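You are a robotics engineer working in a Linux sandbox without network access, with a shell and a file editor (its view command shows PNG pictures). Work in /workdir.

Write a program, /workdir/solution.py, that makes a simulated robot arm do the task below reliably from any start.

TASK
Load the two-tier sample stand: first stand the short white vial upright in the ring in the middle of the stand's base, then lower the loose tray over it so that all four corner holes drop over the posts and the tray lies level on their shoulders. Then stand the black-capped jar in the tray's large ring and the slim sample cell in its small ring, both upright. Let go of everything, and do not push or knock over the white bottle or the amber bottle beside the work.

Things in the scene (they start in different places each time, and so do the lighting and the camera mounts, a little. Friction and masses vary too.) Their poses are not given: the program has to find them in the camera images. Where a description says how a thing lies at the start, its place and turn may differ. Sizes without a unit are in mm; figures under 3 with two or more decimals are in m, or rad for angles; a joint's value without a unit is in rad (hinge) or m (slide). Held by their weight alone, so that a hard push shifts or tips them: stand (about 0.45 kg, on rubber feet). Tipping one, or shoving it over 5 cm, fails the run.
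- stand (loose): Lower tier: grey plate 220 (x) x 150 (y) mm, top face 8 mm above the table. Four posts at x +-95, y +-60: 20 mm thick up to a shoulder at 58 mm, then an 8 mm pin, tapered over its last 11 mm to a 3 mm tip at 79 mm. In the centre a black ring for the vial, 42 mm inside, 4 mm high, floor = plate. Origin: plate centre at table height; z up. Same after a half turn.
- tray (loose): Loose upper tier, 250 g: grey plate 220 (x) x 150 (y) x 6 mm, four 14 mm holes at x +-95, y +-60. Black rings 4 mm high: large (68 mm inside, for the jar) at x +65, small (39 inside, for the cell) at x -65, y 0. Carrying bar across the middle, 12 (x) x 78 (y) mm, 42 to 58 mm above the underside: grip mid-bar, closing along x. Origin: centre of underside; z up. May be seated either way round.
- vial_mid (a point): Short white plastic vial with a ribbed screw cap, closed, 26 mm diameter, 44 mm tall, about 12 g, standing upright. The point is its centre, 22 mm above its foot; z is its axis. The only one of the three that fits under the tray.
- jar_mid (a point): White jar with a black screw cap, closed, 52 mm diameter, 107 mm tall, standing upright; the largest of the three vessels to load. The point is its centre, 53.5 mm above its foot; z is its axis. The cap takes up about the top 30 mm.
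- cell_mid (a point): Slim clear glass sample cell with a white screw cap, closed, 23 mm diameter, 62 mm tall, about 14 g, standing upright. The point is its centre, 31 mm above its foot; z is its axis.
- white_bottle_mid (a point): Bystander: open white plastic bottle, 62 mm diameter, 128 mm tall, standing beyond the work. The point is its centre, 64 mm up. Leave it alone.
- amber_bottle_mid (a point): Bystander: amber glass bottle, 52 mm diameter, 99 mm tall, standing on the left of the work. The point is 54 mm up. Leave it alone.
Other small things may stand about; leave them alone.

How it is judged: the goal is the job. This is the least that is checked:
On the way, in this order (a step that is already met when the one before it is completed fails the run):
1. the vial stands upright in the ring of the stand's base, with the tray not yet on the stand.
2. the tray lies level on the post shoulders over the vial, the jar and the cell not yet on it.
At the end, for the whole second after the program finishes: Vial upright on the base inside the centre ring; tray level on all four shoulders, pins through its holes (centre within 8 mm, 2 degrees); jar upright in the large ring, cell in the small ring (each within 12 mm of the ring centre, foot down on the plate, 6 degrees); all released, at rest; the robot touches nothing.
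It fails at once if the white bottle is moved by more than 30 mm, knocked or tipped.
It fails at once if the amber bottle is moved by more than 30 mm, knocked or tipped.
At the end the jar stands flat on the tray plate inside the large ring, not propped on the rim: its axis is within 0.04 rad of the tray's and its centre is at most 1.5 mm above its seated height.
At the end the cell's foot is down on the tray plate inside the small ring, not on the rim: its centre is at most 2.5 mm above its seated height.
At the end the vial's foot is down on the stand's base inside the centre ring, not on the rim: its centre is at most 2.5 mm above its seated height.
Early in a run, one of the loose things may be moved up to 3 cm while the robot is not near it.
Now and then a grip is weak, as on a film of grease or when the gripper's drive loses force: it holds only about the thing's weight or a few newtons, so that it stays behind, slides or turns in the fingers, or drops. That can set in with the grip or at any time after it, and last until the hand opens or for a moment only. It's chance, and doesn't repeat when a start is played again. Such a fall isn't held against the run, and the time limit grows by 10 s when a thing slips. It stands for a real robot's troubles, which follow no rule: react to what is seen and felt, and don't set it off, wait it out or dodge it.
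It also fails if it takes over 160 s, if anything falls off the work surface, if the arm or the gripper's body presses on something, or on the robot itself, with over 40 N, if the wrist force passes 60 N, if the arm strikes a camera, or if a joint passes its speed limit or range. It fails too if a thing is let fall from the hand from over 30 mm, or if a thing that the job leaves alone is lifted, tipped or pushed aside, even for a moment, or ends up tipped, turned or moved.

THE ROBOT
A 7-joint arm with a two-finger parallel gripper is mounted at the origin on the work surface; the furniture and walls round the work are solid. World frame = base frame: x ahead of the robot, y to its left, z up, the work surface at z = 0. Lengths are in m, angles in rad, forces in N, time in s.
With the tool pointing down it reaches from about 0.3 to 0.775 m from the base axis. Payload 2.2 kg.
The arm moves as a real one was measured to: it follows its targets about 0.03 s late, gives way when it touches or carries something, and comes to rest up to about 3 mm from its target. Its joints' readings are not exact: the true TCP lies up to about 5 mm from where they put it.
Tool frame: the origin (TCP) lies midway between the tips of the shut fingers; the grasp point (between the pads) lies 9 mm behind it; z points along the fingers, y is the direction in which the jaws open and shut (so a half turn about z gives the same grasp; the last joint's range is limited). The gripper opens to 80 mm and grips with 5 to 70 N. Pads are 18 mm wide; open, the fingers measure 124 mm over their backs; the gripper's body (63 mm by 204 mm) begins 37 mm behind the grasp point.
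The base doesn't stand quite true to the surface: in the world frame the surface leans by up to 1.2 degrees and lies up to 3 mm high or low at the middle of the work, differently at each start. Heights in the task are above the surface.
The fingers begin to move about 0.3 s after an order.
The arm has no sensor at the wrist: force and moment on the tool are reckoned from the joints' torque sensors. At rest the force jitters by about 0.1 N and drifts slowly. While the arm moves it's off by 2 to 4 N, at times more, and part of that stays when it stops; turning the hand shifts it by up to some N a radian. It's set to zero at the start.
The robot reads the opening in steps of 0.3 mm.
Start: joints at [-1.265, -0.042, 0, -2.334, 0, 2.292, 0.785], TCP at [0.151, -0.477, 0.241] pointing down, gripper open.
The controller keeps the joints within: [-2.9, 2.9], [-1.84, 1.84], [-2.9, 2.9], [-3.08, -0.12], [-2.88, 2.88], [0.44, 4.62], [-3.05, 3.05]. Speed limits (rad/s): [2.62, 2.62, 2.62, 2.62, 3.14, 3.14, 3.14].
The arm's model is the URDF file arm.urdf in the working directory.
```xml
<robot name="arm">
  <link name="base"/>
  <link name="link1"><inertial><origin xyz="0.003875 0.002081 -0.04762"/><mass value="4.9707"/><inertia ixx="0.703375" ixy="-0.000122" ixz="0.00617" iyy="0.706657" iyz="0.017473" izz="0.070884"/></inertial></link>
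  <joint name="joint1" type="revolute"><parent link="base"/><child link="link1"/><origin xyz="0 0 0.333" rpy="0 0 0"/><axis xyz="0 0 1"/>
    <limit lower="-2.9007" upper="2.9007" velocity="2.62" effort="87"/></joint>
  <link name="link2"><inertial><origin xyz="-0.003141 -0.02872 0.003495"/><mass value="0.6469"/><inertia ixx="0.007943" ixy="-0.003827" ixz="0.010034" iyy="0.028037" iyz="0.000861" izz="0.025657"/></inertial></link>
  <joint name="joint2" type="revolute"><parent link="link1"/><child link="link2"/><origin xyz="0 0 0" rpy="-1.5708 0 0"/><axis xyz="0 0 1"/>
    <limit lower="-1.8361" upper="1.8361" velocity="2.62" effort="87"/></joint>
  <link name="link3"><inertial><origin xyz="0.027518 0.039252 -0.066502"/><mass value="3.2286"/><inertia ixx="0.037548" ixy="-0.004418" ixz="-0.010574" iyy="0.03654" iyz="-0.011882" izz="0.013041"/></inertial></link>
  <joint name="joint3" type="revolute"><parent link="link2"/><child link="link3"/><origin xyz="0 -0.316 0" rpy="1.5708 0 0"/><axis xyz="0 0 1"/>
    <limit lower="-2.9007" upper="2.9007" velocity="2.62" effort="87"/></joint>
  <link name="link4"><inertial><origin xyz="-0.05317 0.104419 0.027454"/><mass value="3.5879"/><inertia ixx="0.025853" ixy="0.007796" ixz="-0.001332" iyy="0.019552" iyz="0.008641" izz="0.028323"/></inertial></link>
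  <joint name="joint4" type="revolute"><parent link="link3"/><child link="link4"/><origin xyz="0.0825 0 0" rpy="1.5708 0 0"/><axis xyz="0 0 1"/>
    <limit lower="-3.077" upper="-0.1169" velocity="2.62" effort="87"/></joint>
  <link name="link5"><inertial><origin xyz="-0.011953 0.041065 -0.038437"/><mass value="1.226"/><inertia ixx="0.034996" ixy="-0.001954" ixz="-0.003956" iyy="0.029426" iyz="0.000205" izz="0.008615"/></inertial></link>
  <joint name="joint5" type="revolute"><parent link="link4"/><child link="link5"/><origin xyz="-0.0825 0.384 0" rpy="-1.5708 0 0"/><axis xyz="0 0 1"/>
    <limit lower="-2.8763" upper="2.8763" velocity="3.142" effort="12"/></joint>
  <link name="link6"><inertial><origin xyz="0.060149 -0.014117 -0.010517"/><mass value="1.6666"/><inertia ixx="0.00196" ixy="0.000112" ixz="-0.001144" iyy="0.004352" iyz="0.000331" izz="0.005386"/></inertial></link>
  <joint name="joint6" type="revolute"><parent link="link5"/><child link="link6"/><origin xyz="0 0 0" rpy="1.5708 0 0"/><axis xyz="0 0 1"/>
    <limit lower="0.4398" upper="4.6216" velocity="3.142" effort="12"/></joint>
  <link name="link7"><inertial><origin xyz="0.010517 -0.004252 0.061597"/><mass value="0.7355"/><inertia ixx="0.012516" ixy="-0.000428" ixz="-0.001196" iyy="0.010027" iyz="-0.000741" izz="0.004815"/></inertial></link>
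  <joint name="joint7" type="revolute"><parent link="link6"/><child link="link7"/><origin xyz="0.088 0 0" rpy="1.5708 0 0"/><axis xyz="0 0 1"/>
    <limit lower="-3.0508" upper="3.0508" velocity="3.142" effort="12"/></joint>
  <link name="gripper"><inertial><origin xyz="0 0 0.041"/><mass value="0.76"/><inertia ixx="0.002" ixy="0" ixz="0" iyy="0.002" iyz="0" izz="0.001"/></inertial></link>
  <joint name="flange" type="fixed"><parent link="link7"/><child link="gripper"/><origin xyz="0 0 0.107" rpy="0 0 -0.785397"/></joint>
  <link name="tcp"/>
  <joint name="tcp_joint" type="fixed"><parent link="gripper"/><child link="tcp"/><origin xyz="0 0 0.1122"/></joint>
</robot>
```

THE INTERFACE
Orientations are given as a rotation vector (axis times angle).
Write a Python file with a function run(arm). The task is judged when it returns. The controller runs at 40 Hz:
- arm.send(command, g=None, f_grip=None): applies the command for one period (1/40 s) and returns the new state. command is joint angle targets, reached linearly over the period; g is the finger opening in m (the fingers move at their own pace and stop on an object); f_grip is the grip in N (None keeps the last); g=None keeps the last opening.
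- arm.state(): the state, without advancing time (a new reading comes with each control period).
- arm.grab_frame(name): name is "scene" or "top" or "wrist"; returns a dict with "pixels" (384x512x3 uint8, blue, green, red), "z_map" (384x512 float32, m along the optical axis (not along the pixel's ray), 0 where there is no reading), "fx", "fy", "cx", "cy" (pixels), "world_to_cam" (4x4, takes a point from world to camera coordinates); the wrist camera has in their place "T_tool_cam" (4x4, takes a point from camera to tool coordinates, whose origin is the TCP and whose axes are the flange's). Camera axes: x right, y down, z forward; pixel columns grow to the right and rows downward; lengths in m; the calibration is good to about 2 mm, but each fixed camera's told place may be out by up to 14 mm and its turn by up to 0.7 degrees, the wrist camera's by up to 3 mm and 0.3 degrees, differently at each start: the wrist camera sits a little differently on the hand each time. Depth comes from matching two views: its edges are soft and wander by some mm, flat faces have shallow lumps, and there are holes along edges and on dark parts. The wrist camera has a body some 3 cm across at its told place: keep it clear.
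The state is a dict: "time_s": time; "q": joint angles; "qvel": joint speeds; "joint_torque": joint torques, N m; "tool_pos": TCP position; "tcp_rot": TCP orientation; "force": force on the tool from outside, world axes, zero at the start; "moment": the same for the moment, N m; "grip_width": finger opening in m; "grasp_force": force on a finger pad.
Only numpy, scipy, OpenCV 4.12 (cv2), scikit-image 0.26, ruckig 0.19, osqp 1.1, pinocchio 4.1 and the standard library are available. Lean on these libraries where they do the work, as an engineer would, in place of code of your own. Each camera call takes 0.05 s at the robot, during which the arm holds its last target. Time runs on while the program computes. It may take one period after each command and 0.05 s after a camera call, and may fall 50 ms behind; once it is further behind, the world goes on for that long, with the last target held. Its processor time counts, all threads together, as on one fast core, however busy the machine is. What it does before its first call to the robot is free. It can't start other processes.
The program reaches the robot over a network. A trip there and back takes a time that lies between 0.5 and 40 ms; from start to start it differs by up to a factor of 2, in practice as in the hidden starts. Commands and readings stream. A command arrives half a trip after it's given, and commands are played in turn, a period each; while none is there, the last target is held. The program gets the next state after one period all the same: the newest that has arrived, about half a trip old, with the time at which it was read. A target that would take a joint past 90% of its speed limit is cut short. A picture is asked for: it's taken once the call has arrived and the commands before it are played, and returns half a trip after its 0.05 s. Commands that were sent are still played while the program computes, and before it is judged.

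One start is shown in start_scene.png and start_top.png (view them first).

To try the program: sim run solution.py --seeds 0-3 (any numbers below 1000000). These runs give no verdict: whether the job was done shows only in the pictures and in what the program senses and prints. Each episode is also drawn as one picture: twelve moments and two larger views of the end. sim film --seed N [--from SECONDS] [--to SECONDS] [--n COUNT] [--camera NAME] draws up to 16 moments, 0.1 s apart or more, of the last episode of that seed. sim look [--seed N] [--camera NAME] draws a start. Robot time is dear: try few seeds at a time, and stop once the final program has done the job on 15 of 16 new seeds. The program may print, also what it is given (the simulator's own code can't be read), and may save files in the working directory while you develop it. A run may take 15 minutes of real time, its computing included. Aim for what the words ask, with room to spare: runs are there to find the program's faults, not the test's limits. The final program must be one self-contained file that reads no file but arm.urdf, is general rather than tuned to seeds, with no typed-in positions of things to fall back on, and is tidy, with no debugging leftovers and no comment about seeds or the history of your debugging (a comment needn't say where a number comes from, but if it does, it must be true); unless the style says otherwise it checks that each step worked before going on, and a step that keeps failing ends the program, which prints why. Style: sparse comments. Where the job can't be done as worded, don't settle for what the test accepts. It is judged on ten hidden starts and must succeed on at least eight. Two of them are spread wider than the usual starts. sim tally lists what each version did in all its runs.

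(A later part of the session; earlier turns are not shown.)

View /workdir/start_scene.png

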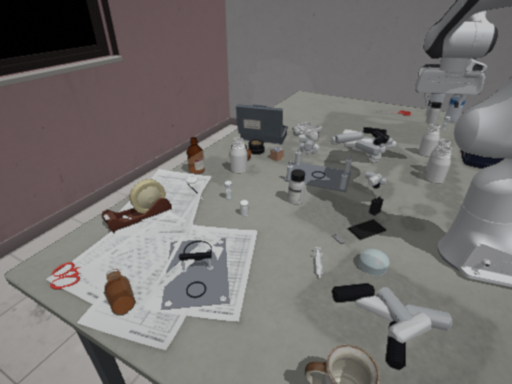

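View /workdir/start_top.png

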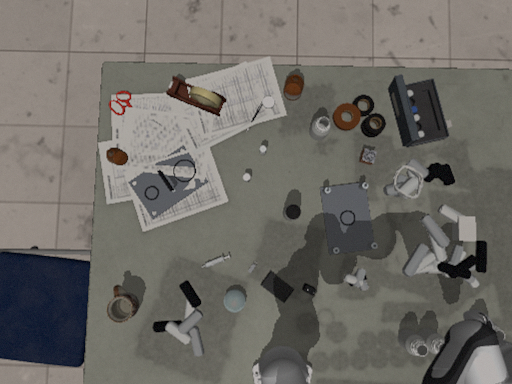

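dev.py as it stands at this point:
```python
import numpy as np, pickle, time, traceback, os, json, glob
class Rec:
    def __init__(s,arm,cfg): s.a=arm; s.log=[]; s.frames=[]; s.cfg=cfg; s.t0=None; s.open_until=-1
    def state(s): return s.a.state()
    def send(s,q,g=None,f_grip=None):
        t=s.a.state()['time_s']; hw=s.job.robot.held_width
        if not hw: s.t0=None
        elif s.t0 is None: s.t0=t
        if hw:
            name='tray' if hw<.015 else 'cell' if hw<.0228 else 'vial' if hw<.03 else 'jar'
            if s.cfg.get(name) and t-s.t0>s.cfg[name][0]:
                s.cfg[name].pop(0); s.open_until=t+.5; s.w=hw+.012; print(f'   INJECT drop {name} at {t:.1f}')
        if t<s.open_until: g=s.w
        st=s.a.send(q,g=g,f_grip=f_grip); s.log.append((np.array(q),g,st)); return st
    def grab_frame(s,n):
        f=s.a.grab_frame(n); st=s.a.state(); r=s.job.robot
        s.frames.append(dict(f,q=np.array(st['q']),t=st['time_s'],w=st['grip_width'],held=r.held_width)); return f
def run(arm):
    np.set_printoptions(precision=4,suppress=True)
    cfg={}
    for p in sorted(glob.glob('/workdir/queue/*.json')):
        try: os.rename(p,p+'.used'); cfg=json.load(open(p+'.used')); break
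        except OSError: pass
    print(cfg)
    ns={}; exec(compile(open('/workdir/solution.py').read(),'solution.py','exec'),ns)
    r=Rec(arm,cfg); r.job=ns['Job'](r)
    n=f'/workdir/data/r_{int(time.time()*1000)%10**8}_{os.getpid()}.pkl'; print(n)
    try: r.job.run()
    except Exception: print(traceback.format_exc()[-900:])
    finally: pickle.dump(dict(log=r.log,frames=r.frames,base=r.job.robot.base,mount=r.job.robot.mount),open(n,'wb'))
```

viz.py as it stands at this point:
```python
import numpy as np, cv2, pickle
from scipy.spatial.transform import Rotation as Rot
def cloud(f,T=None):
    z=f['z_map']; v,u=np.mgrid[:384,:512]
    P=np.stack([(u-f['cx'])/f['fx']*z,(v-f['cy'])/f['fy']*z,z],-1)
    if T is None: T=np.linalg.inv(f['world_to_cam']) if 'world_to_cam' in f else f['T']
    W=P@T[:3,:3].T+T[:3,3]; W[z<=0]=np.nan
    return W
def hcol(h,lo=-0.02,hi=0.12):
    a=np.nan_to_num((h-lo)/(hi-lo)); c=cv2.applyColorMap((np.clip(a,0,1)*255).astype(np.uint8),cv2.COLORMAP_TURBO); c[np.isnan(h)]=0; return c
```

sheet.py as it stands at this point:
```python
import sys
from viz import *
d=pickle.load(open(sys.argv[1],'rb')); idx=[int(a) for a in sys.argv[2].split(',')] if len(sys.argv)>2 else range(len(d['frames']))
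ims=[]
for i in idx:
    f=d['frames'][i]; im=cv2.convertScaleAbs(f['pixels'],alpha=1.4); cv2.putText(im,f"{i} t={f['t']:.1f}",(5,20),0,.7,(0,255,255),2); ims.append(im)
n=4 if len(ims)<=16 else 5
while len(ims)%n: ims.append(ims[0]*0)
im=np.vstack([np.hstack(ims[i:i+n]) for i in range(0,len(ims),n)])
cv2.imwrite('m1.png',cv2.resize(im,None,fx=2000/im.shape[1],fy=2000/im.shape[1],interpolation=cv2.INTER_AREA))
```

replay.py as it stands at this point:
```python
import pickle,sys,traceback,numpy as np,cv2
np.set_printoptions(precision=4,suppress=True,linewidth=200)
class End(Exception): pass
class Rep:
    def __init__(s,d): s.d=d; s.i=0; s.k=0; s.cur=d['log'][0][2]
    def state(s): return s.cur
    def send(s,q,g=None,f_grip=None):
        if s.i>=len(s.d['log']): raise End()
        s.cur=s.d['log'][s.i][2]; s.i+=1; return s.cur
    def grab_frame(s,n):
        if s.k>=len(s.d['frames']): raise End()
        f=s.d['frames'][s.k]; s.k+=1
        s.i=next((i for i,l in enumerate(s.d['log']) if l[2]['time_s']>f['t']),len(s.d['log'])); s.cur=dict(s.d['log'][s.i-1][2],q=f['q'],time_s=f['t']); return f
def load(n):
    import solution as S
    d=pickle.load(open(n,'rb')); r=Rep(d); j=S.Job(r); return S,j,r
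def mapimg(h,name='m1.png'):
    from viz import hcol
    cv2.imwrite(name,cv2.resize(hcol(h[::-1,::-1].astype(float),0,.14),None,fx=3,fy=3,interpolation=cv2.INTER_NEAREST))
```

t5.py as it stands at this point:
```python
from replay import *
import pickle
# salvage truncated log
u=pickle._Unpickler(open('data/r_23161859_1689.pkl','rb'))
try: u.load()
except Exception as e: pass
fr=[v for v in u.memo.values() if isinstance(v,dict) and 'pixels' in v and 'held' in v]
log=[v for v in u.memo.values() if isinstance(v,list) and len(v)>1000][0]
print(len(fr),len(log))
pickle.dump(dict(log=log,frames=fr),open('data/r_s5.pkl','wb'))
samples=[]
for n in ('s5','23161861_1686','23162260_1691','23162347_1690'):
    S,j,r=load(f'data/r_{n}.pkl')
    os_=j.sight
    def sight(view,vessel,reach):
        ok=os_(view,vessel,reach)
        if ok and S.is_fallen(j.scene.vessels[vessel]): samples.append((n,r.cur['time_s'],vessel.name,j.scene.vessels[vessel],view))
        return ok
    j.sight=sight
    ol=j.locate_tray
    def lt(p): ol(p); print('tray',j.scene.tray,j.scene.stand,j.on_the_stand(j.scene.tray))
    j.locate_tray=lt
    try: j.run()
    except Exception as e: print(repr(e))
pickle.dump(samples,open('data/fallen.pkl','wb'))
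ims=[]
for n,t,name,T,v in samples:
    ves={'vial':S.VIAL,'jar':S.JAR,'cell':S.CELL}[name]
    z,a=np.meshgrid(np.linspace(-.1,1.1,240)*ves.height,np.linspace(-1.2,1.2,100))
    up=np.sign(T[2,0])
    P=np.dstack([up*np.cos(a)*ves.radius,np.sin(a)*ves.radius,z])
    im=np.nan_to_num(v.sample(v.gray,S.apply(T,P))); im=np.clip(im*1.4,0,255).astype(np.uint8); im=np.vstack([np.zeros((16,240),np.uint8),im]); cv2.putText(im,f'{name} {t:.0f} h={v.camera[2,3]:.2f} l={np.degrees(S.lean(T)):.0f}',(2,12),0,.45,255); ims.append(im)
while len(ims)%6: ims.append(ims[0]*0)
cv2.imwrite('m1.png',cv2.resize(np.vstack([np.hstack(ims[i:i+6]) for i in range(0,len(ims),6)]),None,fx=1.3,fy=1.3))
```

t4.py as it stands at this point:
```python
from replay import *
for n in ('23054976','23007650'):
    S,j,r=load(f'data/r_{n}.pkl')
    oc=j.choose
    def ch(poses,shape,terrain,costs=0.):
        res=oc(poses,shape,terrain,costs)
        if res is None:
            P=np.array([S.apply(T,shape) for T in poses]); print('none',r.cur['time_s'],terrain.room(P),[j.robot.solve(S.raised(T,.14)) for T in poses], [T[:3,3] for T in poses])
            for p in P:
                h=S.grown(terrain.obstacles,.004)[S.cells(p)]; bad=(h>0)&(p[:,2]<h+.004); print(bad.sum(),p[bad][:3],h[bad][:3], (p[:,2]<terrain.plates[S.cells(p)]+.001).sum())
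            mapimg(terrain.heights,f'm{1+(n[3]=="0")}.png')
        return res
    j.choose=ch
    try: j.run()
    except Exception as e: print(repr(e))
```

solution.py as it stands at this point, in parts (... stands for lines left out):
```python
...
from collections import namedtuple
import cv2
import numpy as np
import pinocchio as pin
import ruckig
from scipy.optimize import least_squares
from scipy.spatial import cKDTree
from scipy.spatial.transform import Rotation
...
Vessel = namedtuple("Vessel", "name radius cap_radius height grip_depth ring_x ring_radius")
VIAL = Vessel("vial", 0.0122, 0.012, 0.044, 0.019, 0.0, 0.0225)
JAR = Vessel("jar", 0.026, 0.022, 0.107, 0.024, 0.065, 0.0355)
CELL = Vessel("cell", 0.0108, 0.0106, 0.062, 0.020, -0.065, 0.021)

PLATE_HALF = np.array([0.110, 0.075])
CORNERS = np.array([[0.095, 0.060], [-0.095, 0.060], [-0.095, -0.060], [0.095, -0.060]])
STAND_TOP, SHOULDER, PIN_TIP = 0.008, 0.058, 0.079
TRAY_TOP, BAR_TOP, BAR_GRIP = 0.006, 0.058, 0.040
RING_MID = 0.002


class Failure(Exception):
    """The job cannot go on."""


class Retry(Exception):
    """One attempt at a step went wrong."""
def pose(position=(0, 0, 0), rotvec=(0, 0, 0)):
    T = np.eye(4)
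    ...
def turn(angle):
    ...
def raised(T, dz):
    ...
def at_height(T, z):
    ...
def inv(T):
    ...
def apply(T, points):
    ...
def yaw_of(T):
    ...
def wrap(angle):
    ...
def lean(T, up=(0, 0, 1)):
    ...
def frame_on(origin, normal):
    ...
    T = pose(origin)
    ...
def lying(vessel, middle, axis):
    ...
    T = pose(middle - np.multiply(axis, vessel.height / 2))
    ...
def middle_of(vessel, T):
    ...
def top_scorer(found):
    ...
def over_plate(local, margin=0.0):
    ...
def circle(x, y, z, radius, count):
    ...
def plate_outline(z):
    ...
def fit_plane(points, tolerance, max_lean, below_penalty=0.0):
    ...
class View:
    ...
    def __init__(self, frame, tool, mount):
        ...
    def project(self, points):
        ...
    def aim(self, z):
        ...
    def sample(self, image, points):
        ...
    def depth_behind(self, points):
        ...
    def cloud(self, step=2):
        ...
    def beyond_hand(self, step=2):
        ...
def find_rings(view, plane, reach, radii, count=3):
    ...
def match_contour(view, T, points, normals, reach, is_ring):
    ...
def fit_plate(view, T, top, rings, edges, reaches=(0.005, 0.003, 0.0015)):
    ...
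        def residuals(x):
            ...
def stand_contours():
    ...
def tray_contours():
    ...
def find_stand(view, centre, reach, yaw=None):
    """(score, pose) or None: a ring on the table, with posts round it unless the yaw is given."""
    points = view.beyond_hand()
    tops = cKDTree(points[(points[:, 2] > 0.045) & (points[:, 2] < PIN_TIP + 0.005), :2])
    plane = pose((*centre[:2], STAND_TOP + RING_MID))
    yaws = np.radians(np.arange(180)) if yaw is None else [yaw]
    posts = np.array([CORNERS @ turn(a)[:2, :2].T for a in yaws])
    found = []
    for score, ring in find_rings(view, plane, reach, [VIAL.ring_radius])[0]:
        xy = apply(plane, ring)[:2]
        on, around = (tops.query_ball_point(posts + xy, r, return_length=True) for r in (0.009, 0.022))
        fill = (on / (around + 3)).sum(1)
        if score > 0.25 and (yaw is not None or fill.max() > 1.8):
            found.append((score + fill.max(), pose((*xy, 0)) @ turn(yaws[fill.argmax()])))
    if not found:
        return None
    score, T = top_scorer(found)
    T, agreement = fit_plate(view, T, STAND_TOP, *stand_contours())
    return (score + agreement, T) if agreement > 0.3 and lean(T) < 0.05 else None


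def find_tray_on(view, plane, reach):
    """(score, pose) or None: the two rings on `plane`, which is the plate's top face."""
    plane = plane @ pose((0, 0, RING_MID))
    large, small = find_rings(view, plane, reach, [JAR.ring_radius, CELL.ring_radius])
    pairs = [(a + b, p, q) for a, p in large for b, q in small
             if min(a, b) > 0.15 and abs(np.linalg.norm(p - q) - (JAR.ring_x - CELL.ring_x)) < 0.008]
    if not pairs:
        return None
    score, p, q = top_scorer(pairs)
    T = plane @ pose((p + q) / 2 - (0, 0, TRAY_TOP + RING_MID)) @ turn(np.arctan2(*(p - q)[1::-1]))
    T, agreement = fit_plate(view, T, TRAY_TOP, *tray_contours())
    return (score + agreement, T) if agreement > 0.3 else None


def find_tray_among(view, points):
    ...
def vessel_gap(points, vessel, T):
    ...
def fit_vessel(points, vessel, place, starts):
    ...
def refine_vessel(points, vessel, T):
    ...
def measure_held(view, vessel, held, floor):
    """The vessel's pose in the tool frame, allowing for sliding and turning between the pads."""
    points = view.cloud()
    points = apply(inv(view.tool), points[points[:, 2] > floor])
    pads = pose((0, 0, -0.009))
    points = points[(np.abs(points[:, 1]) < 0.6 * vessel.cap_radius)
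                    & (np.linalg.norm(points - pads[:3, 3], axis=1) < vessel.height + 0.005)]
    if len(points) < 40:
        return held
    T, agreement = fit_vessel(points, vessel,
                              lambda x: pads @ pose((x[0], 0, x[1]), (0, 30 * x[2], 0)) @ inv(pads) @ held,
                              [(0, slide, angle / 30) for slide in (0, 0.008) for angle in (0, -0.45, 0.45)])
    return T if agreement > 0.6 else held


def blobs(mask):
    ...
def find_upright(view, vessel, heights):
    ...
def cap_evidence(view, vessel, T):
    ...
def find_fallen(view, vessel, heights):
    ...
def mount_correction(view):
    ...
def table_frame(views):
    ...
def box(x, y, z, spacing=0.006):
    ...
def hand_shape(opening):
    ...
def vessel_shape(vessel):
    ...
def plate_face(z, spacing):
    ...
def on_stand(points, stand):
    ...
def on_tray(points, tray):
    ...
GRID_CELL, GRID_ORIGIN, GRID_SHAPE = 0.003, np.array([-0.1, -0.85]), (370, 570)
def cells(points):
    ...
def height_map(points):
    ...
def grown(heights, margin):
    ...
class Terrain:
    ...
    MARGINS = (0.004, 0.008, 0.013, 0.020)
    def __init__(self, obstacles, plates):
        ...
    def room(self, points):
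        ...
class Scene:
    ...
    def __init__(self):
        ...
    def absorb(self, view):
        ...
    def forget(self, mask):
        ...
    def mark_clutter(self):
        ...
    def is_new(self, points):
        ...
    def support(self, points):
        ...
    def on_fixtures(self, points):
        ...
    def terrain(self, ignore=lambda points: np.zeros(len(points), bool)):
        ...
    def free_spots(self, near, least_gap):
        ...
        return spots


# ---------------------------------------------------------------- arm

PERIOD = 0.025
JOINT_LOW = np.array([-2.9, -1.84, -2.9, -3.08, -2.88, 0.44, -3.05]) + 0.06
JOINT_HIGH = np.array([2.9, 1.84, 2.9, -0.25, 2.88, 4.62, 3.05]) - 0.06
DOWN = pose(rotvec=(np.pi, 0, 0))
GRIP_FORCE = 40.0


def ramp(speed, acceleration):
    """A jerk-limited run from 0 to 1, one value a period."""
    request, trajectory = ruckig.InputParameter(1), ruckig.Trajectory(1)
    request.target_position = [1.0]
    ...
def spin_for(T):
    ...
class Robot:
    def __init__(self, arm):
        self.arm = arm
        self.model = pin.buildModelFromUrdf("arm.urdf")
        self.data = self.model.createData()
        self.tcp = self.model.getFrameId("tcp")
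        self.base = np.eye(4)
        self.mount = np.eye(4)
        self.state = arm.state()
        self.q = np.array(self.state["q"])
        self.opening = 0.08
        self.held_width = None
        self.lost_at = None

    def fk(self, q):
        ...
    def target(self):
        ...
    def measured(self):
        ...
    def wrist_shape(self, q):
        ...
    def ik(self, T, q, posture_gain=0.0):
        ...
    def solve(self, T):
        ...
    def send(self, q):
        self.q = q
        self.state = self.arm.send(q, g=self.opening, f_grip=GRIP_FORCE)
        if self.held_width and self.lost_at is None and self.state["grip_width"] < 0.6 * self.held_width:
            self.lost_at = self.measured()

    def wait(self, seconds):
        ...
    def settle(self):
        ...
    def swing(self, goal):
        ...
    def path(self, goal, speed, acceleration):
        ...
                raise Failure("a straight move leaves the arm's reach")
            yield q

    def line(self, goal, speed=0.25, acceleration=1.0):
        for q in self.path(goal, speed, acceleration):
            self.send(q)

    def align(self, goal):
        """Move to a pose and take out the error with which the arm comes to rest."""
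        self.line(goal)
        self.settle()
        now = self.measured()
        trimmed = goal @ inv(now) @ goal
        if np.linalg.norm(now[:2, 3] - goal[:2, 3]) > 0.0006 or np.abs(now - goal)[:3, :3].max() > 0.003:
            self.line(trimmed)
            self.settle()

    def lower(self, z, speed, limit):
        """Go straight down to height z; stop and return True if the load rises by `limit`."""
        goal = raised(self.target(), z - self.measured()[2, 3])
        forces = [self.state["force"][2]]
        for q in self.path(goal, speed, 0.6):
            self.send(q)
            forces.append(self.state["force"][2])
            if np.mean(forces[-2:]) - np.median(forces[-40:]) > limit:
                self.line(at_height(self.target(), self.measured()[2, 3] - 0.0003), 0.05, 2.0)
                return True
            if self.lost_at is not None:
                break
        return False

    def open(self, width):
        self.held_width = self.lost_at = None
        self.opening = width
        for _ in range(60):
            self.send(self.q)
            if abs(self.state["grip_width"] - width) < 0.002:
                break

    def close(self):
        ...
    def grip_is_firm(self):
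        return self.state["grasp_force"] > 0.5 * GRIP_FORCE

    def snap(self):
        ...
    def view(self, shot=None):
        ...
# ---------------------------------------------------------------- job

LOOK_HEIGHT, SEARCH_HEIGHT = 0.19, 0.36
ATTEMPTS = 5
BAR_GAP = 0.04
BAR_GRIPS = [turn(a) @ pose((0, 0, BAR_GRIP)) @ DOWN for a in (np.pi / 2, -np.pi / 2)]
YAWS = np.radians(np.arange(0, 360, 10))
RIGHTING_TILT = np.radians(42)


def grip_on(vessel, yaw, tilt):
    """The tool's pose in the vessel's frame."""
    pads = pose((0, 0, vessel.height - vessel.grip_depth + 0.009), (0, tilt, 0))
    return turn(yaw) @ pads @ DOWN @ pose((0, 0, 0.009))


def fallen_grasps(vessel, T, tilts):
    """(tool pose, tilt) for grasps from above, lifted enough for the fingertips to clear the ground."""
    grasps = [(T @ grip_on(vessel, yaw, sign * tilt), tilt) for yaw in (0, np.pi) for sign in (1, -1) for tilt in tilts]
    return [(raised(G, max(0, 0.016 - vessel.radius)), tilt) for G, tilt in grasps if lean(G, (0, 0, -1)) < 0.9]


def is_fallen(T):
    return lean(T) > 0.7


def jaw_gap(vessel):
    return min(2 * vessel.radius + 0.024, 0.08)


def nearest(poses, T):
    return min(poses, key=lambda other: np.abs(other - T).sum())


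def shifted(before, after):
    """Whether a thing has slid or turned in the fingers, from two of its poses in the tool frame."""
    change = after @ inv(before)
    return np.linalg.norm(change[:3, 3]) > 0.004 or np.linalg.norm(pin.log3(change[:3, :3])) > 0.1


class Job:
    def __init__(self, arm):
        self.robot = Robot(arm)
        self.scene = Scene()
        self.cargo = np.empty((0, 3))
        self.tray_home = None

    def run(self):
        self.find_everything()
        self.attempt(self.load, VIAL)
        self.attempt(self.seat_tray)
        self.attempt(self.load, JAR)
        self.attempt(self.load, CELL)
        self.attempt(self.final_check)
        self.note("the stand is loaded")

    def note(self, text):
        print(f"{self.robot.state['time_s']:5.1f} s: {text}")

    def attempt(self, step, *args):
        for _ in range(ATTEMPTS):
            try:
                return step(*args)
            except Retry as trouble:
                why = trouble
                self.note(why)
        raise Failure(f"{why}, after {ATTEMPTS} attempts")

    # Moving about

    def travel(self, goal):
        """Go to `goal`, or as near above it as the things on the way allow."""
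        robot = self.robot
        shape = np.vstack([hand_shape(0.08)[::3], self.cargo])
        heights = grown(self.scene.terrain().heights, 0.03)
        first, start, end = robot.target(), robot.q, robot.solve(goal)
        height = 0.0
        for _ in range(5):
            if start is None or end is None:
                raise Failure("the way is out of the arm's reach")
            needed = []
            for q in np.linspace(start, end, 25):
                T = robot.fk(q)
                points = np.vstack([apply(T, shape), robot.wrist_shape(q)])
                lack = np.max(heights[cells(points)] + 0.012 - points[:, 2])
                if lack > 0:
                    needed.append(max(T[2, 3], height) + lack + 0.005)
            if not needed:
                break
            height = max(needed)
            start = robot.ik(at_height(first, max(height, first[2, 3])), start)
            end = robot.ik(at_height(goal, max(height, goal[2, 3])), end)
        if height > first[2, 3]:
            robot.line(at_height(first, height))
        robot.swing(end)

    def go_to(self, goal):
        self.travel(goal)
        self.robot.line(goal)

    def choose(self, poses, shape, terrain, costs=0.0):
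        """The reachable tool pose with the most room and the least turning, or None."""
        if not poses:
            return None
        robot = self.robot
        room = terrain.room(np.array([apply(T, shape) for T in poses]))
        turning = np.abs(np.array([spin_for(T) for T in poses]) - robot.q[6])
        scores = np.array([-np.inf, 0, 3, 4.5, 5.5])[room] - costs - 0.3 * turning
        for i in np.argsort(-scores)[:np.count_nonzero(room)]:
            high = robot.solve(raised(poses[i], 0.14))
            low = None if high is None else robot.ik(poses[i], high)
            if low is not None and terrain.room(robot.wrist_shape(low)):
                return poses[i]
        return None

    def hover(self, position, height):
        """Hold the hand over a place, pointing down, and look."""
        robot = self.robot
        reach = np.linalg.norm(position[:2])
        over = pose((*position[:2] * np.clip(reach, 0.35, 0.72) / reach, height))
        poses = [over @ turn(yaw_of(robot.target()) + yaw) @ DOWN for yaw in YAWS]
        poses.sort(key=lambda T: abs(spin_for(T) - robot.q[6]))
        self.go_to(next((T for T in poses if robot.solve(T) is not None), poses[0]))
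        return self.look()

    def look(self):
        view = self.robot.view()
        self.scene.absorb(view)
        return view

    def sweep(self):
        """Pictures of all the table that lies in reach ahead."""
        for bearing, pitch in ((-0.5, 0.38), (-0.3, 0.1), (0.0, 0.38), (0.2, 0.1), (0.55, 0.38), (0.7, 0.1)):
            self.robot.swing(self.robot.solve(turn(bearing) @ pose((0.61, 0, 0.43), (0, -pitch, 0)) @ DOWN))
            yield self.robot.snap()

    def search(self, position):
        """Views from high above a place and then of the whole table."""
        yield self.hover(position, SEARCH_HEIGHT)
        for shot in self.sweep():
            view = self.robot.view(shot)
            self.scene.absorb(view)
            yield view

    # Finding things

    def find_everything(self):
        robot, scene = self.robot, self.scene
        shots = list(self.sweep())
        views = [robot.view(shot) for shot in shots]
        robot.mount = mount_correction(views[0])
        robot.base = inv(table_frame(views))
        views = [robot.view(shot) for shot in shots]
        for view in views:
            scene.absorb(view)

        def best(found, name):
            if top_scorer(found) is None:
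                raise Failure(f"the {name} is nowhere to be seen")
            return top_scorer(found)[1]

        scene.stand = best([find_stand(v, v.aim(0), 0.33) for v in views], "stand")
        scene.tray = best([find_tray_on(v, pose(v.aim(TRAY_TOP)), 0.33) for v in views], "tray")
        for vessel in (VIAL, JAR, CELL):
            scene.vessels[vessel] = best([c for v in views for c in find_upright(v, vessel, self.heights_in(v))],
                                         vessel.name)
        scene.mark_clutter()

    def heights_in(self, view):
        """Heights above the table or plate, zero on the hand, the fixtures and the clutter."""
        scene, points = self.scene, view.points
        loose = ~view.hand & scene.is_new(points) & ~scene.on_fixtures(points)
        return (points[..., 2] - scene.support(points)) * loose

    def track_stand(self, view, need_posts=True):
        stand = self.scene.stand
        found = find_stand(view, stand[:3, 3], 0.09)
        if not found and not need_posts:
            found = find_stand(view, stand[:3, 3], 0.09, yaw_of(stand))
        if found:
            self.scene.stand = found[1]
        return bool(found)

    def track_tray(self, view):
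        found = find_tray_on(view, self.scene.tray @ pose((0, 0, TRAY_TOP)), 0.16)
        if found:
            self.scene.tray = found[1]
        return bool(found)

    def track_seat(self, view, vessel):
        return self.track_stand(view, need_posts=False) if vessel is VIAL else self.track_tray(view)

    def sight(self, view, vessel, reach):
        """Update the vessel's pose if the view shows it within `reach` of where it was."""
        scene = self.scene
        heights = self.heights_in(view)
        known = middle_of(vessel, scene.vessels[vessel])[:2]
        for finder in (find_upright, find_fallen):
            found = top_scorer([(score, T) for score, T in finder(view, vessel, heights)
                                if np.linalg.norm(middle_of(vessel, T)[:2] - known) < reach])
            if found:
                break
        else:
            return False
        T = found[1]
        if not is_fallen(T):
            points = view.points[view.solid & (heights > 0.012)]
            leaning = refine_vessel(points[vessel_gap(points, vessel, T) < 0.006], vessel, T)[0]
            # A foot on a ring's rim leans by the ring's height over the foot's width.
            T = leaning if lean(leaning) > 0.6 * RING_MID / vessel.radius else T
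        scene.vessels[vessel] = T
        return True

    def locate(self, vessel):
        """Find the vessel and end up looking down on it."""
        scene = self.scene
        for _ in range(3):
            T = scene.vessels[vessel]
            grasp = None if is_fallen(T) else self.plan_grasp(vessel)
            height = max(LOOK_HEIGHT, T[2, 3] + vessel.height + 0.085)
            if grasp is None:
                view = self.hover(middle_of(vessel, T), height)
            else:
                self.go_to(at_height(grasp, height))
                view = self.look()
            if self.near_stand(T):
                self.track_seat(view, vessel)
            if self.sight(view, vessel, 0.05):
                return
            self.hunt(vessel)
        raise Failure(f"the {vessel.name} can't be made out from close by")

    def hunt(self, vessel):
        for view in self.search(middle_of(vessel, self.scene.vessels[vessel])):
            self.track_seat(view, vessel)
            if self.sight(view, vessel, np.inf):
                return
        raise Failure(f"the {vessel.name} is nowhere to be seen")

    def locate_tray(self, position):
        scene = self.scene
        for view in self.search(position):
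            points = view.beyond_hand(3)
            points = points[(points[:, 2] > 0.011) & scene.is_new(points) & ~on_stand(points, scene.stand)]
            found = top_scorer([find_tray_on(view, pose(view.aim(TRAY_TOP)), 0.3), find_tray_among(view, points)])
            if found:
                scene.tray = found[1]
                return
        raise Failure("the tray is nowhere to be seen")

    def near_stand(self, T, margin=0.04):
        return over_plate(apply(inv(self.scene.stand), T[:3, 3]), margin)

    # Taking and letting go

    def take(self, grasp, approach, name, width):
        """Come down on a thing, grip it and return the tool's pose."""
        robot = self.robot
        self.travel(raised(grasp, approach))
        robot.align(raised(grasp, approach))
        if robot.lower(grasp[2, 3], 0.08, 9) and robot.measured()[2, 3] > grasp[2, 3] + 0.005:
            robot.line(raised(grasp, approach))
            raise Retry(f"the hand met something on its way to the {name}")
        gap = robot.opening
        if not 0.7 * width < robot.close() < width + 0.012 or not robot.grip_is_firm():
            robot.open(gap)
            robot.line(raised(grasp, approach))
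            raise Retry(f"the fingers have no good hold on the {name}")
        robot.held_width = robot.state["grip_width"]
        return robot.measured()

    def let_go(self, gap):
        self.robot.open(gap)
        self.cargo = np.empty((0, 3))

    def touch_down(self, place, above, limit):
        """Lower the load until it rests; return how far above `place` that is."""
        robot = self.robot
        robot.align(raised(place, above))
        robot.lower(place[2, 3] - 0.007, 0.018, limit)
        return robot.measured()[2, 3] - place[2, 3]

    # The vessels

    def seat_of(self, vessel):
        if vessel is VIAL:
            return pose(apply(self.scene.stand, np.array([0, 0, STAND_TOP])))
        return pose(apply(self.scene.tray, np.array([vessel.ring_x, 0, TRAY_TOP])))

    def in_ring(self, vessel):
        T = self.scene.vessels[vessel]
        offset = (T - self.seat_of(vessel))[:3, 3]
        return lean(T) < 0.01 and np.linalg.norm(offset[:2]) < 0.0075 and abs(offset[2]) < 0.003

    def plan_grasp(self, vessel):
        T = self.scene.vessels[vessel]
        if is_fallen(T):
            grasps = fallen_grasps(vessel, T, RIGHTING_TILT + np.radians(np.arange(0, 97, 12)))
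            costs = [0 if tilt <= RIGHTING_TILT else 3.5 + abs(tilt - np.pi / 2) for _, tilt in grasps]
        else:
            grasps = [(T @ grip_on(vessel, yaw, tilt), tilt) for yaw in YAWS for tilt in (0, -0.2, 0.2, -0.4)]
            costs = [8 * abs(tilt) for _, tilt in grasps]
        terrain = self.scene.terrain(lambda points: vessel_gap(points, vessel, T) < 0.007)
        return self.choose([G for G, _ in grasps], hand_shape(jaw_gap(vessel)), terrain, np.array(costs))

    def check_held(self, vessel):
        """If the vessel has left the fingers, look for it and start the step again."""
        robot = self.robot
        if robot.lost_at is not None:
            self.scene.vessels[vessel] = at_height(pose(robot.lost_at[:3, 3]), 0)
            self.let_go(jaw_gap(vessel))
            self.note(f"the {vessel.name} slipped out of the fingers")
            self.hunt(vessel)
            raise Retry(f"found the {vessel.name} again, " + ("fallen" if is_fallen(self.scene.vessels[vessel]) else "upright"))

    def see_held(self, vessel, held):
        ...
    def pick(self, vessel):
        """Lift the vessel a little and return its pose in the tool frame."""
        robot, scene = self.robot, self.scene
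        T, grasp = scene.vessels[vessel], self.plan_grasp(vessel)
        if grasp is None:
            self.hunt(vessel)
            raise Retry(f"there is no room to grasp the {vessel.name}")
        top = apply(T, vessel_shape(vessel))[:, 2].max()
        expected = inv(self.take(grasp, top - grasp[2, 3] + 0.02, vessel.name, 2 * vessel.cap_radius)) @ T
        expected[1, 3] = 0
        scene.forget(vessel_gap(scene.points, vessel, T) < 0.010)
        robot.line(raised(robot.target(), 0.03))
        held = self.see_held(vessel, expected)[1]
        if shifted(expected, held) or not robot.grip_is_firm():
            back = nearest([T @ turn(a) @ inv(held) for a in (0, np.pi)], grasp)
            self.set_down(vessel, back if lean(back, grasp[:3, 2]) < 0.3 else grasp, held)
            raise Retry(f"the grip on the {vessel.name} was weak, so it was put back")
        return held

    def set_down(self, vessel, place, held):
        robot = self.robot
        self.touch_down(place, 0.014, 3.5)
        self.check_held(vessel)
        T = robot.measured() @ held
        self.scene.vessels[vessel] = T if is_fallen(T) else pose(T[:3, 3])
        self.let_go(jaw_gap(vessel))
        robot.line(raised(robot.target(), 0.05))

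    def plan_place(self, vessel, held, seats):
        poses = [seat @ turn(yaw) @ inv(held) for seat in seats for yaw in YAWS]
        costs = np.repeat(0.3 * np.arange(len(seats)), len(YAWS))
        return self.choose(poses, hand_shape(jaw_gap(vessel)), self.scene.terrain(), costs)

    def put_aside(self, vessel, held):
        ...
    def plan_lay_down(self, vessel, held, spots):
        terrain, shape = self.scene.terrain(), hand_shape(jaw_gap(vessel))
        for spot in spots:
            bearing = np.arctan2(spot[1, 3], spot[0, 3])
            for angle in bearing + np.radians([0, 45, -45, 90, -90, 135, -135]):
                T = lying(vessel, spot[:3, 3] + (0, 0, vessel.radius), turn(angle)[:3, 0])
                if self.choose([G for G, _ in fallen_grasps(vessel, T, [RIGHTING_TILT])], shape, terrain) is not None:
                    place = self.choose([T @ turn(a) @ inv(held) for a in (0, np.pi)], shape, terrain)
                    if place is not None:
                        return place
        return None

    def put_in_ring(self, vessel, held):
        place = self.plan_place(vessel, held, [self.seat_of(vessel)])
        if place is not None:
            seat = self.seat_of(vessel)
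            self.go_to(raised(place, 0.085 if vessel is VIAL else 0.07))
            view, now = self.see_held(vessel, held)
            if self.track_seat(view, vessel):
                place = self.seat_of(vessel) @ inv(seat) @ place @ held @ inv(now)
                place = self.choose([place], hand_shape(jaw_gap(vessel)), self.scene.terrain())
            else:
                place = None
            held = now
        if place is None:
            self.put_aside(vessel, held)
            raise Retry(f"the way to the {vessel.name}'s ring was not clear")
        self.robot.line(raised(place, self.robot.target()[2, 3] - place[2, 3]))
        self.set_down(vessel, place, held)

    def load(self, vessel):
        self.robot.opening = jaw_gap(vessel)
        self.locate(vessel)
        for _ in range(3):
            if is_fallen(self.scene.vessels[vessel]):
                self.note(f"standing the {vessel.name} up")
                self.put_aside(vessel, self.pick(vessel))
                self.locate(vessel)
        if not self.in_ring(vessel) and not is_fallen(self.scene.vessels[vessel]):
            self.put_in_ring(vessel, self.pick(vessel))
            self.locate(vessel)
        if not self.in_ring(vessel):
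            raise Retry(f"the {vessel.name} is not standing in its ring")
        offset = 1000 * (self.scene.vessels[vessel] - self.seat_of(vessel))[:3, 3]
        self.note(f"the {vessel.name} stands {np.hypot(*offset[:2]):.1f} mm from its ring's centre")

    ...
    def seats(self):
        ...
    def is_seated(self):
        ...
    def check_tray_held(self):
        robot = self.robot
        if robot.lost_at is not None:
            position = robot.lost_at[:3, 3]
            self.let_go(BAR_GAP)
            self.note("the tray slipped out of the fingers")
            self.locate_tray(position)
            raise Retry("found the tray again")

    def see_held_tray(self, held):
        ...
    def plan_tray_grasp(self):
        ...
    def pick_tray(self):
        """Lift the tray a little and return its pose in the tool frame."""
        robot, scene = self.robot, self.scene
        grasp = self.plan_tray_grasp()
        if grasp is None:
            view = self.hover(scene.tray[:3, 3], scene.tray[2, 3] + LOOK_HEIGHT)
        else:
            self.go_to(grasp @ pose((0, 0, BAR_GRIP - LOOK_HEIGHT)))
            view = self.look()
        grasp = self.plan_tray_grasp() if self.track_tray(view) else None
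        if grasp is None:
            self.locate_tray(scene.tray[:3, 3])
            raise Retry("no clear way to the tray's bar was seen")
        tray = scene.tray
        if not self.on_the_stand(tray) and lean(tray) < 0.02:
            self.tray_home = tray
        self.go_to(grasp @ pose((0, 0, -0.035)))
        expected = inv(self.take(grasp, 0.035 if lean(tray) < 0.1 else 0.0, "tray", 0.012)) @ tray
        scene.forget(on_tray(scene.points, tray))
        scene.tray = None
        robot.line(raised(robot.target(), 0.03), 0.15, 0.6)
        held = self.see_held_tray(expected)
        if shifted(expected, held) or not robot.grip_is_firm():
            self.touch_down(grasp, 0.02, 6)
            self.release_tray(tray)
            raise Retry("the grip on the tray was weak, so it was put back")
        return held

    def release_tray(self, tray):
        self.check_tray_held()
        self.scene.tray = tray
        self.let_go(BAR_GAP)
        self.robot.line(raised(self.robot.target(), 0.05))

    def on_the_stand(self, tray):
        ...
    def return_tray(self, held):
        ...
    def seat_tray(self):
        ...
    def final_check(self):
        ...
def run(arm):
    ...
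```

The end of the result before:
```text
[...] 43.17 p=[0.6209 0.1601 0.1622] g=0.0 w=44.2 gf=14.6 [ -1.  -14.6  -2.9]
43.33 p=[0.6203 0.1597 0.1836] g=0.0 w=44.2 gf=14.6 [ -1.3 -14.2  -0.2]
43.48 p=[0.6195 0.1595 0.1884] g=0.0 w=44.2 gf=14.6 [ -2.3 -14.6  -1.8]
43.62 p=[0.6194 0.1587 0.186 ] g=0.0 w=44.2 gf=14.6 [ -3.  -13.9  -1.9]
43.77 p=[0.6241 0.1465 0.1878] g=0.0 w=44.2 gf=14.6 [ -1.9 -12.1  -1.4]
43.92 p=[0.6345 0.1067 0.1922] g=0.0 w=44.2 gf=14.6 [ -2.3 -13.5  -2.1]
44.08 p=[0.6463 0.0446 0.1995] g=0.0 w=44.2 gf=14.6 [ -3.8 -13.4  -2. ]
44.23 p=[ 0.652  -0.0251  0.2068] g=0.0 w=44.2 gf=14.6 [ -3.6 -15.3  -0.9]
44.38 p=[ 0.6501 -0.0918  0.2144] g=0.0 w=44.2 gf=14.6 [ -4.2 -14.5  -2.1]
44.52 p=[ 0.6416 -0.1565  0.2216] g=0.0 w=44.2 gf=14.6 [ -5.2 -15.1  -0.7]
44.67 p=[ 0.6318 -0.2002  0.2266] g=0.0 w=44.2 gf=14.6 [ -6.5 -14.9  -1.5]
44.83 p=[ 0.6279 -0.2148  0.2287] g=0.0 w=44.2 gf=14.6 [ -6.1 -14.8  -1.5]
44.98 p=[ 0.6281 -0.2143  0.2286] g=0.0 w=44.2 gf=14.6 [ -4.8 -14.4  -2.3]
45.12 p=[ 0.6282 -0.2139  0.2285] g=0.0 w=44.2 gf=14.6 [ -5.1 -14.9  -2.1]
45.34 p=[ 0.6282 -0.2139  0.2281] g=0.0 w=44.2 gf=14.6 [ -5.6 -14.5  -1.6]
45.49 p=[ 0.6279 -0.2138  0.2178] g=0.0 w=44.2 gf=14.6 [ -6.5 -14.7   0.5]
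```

```bash
cd /workdir; python3 - <<'E'
s=open('solution.py').read()
def rep(a,b,n=1):
    global s
    assert s.count(a)==n,(a,s.count(a)); s=s.replace(a,b)
def between(a,b,new):
    global s
    i=s.index(a); j=s.index(b,i); s=s[:i]+new+s[j:]
rep("[2.9, 1.84, 2.9, -0.25, 2.88, 4.62, 3.05]) - 0.06","[2.9, 1.84, 2.9, -0.47, 2.88, 4.62, 3.05]) - 0.06  # the elbow is straight at -0.47")
rep("GRIP_FORCE = 40.0","GRIP_FORCE, GRIP_FORCE_MAX = 40.0, 70.0")
rep('''        self.state = self.arm.send(q, g=self.opening, f_grip=GRIP_FORCE)
        if self.held_width and self.lost_at is None and self.state["grip_width"] < 0.6 * self.held_width:
            self.lost_at = self.measured()
''','''        self.state = self.arm.send(q, g=self.opening, f_grip=GRIP_FORCE_MAX if self.weakened else GRIP_FORCE)
        if self.held_width:
            self.weakened |= not self.grip_is_firm()
            if self.lost_at is None and self.state["grip_width"] < 0.6 * self.held_width:
                self.lost_at = self.measured()
''')
rep('''        self.lost_at = None

    def fk''','''        self.weakened = False
        self.lost_at = None

    def fk''')
rep('''        self.held_width = self.lost_at = None
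''','''        self.held_width, self.weakened, self.lost_at = None, False, None
''')
rep("> 0.5 * GRIP_FORCE","> 0.7 * GRIP_FORCE")
rep('''    def lower(self, z''','''    def lift(self):
        """Raise the load a little; stop and return False if the grip is felt to weaken."""
        for q in self.path(raised(self.target(), 0.03), 0.1, 0.4):
            self.send(q)
            if self.weakened:
                return False
        return True

    def lower(self, z''')
between('def grip_on(','def is_fallen(','''def grip_on(vessel, yaw, tilt, height=None):
    """The tool's pose in the vessel's frame, its jaws across the vessel, by default at the cap."""
    height = vessel.height - vessel.grip_depth + PAD_OFFSET if height is None else height
    return turn(yaw) @ pose((0, 0, height), (0, tilt, 0)) @ DOWN @ pose((0, 0, PAD_OFFSET))


def upright_grips(vessel):
    """(grip, cost) pairs."""
    return [(grip_on(vessel, yaw, tilt), 8 * abs(tilt)) for yaw in YAWS for tilt in (0, -0.2, 0.2, -0.4)]


def righting_grips(vessel):
    """Slanted grips on a fallen vessel with which it can be stood up."""
    return [(grip_on(vessel, side + roll, sign * RIGHTING_TILT), 4 * abs(roll))
            for side in (0, np.pi) for sign in (1, -1) for roll in ROLLS]


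def crosswise_grips(vessel):
    return [(grip_on(vessel, side + roll, sign * np.pi / 2 + tilt, height), 4 * abs(roll) + abs(tilt))
            for side in (0, np.pi) for sign in (1, -1) for roll in ROLLS for tilt in TILTS
            for height in (0.012, vessel.height / 2, vessel.height - 0.012)]


def end_on_grips(vessel):
    middle, tip = pose((0, 0, vessel.height / 2)), pose((0, 0, PAD_OFFSET))
    return [(middle @ turn(side + tilt) @ pose(rotvec=(0, np.pi / 2, 0)) @ turn(spin) @ tip, abs(tilt))
            for side in (0, np.pi) for spin in (np.pi / 2, -np.pi / 2) for tilt in TILTS]


def usable_grasps(vessel, T, grips, gap):
    """The tool poses and costs of the grips that come from above with the palm and fingertips clear."""
    palm = box((-0.032, 0.032), (-0.03, 0.03), (-0.046, -0.046), 0.008)
    tips = np.array([(x, y, 0) for x in (-0.009, 0.009) for y in (-gap / 2 - 0.014, gap / 2 + 0.014)])
    ground = apply(T, vessel_shape(vessel))[:, 2].min()
    poses, costs = [], []
    for grip, cost in grips:
        G = T @ grip
        if lean(G, (0, 0, -1)) < 0.9 and vessel_gap(apply(G, palm), vessel, T).min() > 0.002:
            rise = max(0, ground + 0.004 - apply(G, tips)[:, 2].min())
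            if rise < 0.007:
                poses.append(raised(G, rise))
                costs.append(cost)
    return poses, np.array(costs)


''')
between('def jaw_gap(','def nearest(','')
rep('''RIGHTING_TILT = np.radians(42)
''','''RIGHTING_TILT = np.radians(42)
ROLLS = (0, -0.2, 0.2, -0.35, 0.35)
TILTS = (0, -0.27, 0.27, -0.55, 0.55, -0.8, 0.8)

Grasp = namedtuple("Grasp", "pose width gap")
''')
rep("RING_MID = 0.002\n","RING_MID = 0.002\nPAD_OFFSET = 0.009\n")
rep("pads = pose((0, 0, -0.009))","pads = pose((0, 0, -PAD_OFFSET))")
rep('''    points = view.cloud()
    points = apply(inv(view.tool), points[points[:, 2] > floor])
''','''    if abs(held[1, 2]) > 0.7:  # held end to end, it can only turn about its own axis
        return held
    points = view.cloud()
    points = apply(inv(view.tool), points[points[:, 2] > floor])
''')
rep("robot.solve(raised(poses[i], 0.14))","robot.solve(raised(poses[i], 0.1))")
between('    def track_tray(','    def track_seat(','''    def track_tray(self, view, need_both_rings=True):
        tray = self.scene.tray
        found = find_tray_on(view, tray @ pose((0, 0, TRAY_TOP)), 0.16)
        if not found and not need_both_rings:
            T, agreement = fit_plate(view, tray, TRAY_TOP, *tray_contours())
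            found = (agreement, T) if agreement > 0.18 else None
        if found:
            self.scene.tray = found[1]
        return bool(found)

''')
rep("if vessel is VIAL else self.track_tray(view)","if vessel is VIAL else self.track_tray(view, False)")
rep("self.track_stand(view, need_posts=False)","self.track_stand(view, False)")
rep('''                self.go_to(at_height(grasp, height))
''','''                self.go_to(at_height(grasp.pose, height))
''')
between('    def take(','    # The vessels','''    def take(self, grasp, approach, name):
        """Come down on a thing, grip it and return the tool's pose."""
        robot = self.robot
        self.gap = robot.opening = grasp.gap
        above = raised(grasp.pose, approach)
        self.travel(above)
        robot.open(grasp.gap)
        robot.align(above)
        if robot.lower(grasp.pose[2, 3], 0.08, 8) and robot.measured()[2, 3] > grasp.pose[2, 3] + 0.005:
            robot.line(above)
            raise Retry(f"the hand met something on its way to the {name}")
        if not 0.7 * grasp.width < robot.close() < grasp.width + 0.012 or not robot.grip_is_firm():
            self.let_go()
            robot.line(above)
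            raise Retry(f"the fingers have no good hold on the {name}")
        robot.held_width = robot.state["grip_width"]
        return robot.measured()

    def let_go(self):
        self.robot.open(self.gap)
        self.cargo = np.empty((0, 3))

    def touch_down(self, place, above, limit):
        """Lower the load until it rests; return how far above `place` that is."""
        robot = self.robot
        robot.align(raised(place, np.clip(robot.target()[2, 3] - place[2, 3], 0, above)))
        robot.lower(place[2, 3] - 0.007, 0.018, limit)
        return robot.measured()[2, 3] - place[2, 3]

''')
rep("        self.tray_home = None\n","        self.gap = 0.08\n        self.tray_home = None\n")
between('    def plan_grasp(','    def check_held(','''    def plan_grasp(self, vessel):
        T, width = self.scene.vessels[vessel], 2 * vessel.cap_radius
        kinds = [(upright_grips, width)]
        if is_fallen(T):
            kinds = [(righting_grips, width), (crosswise_grips, width), (end_on_grips, vessel.height)]
        terrain = self.scene.terrain(lambda points: vessel_gap(points, vessel, T) < 0.007)
        for slack in (0.024, 0.012):
            for grips, width in kinds:
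                if width < 0.07:
                    gap = min(max(width, 2 * vessel.radius) + slack, 0.08)
                    poses, costs = usable_grasps(vessel, T, grips(vessel), gap)
                    best = self.choose(poses, hand_shape(gap), terrain, costs)
                    if best is not None:
                        return Grasp(best, width, gap)
        return None

''')
rep("self.let_go(jaw_gap(vessel))","self.let_go()",2)
rep("self.let_go(BAR_GAP)","self.let_go()",2)
between("        top = apply(T, vessel_shape(vessel))[:, 2].max()","    def set_down(",'''        top = apply(T, vessel_shape(vessel))[:, 2].max()
        expected = inv(self.take(grasp, top - grasp.pose[2, 3] + 0.02, vessel.name)) @ T
        expected[1, 3] -= middle_of(vessel, expected)[1]
        scene.forget(vessel_gap(scene.points, vessel, T) < 0.010)
        held = self.see_held(vessel, expected)[1] if robot.lift() else expected
        if robot.weakened or shifted(expected, held):
            back = grasp.pose @ expected @ inv(held)
            self.set_down(vessel, grasp.pose if is_fallen(T) else back, held)
            scene.vessels[vessel] = T
            raise Retry(f"the grip on the {vessel.name} was weak, so it was put back")
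        return held

''')
rep("hand_shape(jaw_gap(vessel))","hand_shape(self.gap)",3)
between("                T = lying(vessel, spot","        return None\n\n    def put_in_ring",'''                T = lying(vessel, spot[:3, 3] + (0, 0, vessel.radius), turn(angle)[:3, 0])
                poses = [T @ turn(roll) @ inv(held) for roll in np.radians(np.arange(0, 360, 3))]
                place = self.choose(sorted(poses, key=lambda G: G[2, 2])[:3], shape, terrain)
                poses, costs = usable_grasps(vessel, T, righting_grips(vessel), gap)
                if place is not None and self.choose(poses, hand_shape(gap), terrain, costs) is not None:
                    return place
''')
rep("        terrain, shape = self.scene.terrain(), hand_shape(self.gap)\n","        terrain, shape, gap = self.scene.terrain(), hand_shape(self.gap), 2 * vessel.radius + 0.024\n")
rep('''            self.put_aside(vessel, held)
            raise Retry(f"the way''','''            self.put_aside(vessel, held)
            self.track_seat(self.hover(self.seat_of(vessel)[:3, 3], SEARCH_HEIGHT), vessel)
            raise Retry(f"the way''')
rep("self.robot.opening = jaw_gap(vessel)\n        self.locate","self.robot.opening = 2 * vessel.radius + 0.024\n        self.locate")
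between("        self.go_to(grasp @ pose((0, 0, -0.035)))","    def release_tray(",'''        expected = inv(self.take(Grasp(grasp, 0.012, BAR_GAP), 0.035, "tray")) @ tray
        scene.forget(on_tray(scene.points, tray))
        scene.tray = None
        held = self.see_held_tray(expected) if robot.lift() else expected
        if robot.weakened or shifted(expected, held):
            self.touch_down(grasp, 0.02, 5.5)
            self.release_tray(tray)
            raise Retry("the grip on the tray was weak, so it was put back")
        return held

''')
# tilted trays are approached along the tool's axis
between("    def lower(self, z","    def open(",'''    def lower(self, goal, speed, limit):
        """Move down to `goal`; stop and return True if the upward force rises by `limit`."""
        forces = [self.state["force"][2]]
        for q in self.path(self.trim @ goal, speed, 0.6):
            self.send(q)
            forces.append(self.state["force"][2])
            if np.mean(forces[-2:]) - np.median(forces[-40:]) > limit:
                self.line(at_height(self.target(), self.measured()[2, 3] - 0.0003), 0.05, 2.0)
                return True
            if self.lost_at is not None:
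                break
        return False

''')
between("    def align(","    def lift(",'''    def align(self, goal):
        """Move to a pose and take out the error with which the arm comes to rest."""
        self.line(goal)
        self.settle()
        now = self.measured()
        self.trim = goal @ inv(now)
        if np.linalg.norm(now[:2, 3] - goal[:2, 3]) > 0.0008 or np.abs(now - goal)[:3, :3].max() > 0.005:
            self.line(self.trim @ goal)
            self.settle()

''')
rep("        self.opening = 0.08\n","        self.trim = np.eye(4)\n        self.opening = 0.08\n")
rep("robot.lower(grasp.pose[2, 3], 0.08, 8)","robot.lower(grasp.pose, 0.08, 8)")
rep("robot.lower(place[2, 3] - 0.007, 0.018, limit)","robot.lower(raised(place, -0.007), 0.018, limit)")
rep('''    def take(self, grasp, approach, name):
        """Come down on a thing, grip it and return the tool's pose."""''','''    def take(self, grasp, above, name):
        """Come down on a thing from the pose `above`, grip it and return the tool's pose."""''')
rep("        above = raised(grasp.pose, approach)\n","")
rep("self.take(grasp, top - grasp.pose[2, 3] + 0.02, vessel.name)","self.take(grasp, at_height(grasp.pose, top + 0.02), vessel.name)")
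rep('BAR_GAP), 0.035, "tray")','BAR_GAP), grasp @ pose((0, 0, -0.035)), "tray")')
open('solution.py','w').write(s)

s=open('dev.py').read()
s=s.replace("s.frames.append(dict(f,q=","s.frames.append(dict(f,pixels=cv2.imencode('.jpg',f['pixels'],[1,98])[1],z_map=cv2.imencode('.png',np.rint(np.clip(f['z_map'],0,6)*1e4).astype(np.uint16))[1],q=").replace("import numpy as np,","import cv2, numpy as np,")
s=s.replace("st=s.a.send(q,g=g,f_grip=f_grip);","st=s.a.send(q,g=g,f_grip=f_grip)\n        if hw and st['grasp_force']<28 and not s.wk and t>s.open_until+1: s.wk=1; print(f'   WEAK {name} t={t:.2f} since={t-s.t0:.2f} gf={st[\"grasp_force\"]:.1f} z={st[\"tool_pos\"][2]:.3f}')\n        if not hw: s.wk=0\n       ")
s=s.replace("s.t0=None; s.open_until","s.t0=None; s.wk=0; s.open_until").replace("[-900:]","[-500:]")
open('dev.py','w').write(s)
open('viz.py','a').write('''
def loadrun(n):
    d=pickle.load(open(n,'rb'))
    for f in d['frames']:
        if f['pixels'].ndim<3: f['pixels']=cv2.imdecode(f['pixels'],1); f['z_map']=cv2.imdecode(f['z_map'],-1).astype(np.float32)/1e4
    return d
''')
s=open('sheet.py').read().replace("pickle.load(open(sys.argv[1],'rb'))","loadrun(sys.argv[1])"); open('sheet.py','w').write(s)
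s=open('replay.py').read().replace("d=pickle.load(open(n,'rb'));","from viz import loadrun\n    d=loadrun(n);"); open('replay.py','w').write(s)
E
cat > t7.py <<'E'
from replay import *
import time
for n in ('23161861_1686','23162347_1690'):
    S,j,r=load(f'data/r_{n}.pkl')
    op=j.plan_grasp
    def pg(v):
        t=time.process_time(); g=op(v)
        if S.is_fallen(j.scene.vessels[v]): print(v.name,g,time.process_time()-t); raise End()
        return g
    j.plan_grasp=pg
    j.on_the_stand=lambda t:False
    try: j.run()
    except End as e: print(repr(e))
E
OMP_NUM_THREADS=1 python3 t7.py
```

```text
 21.2 s: the vial stands 0.4 mm from its ring's centre
 38.4 s: the tray lies on the shoulders
 43.2 s: the fingers have no good hold on the jar
Traceback (most recent call last):
  File "/workdir/t7.py", line 12, in <module>
    try: j.run()
         ~~~~~^^
  File "/workdir/solution.py", line 890, in run
    self.attempt(self.load, JAR)
    ~~~~~~~~~~~~^^^^^^^^^^^^^^^^
  File "/workdir/solution.py", line 901, in attempt
    return step(*args)
  File "/workdir/solution.py", line 1250, in load
    self.locate(vessel)
    ~~~~~~~~~~~^^^^^^^^
  File "/workdir/solution.py", line 1073, in locate
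    raise Failure(f"the {vessel.name} can't be made out from close by")
solution.Failure: the jar can't be made out from close by
```

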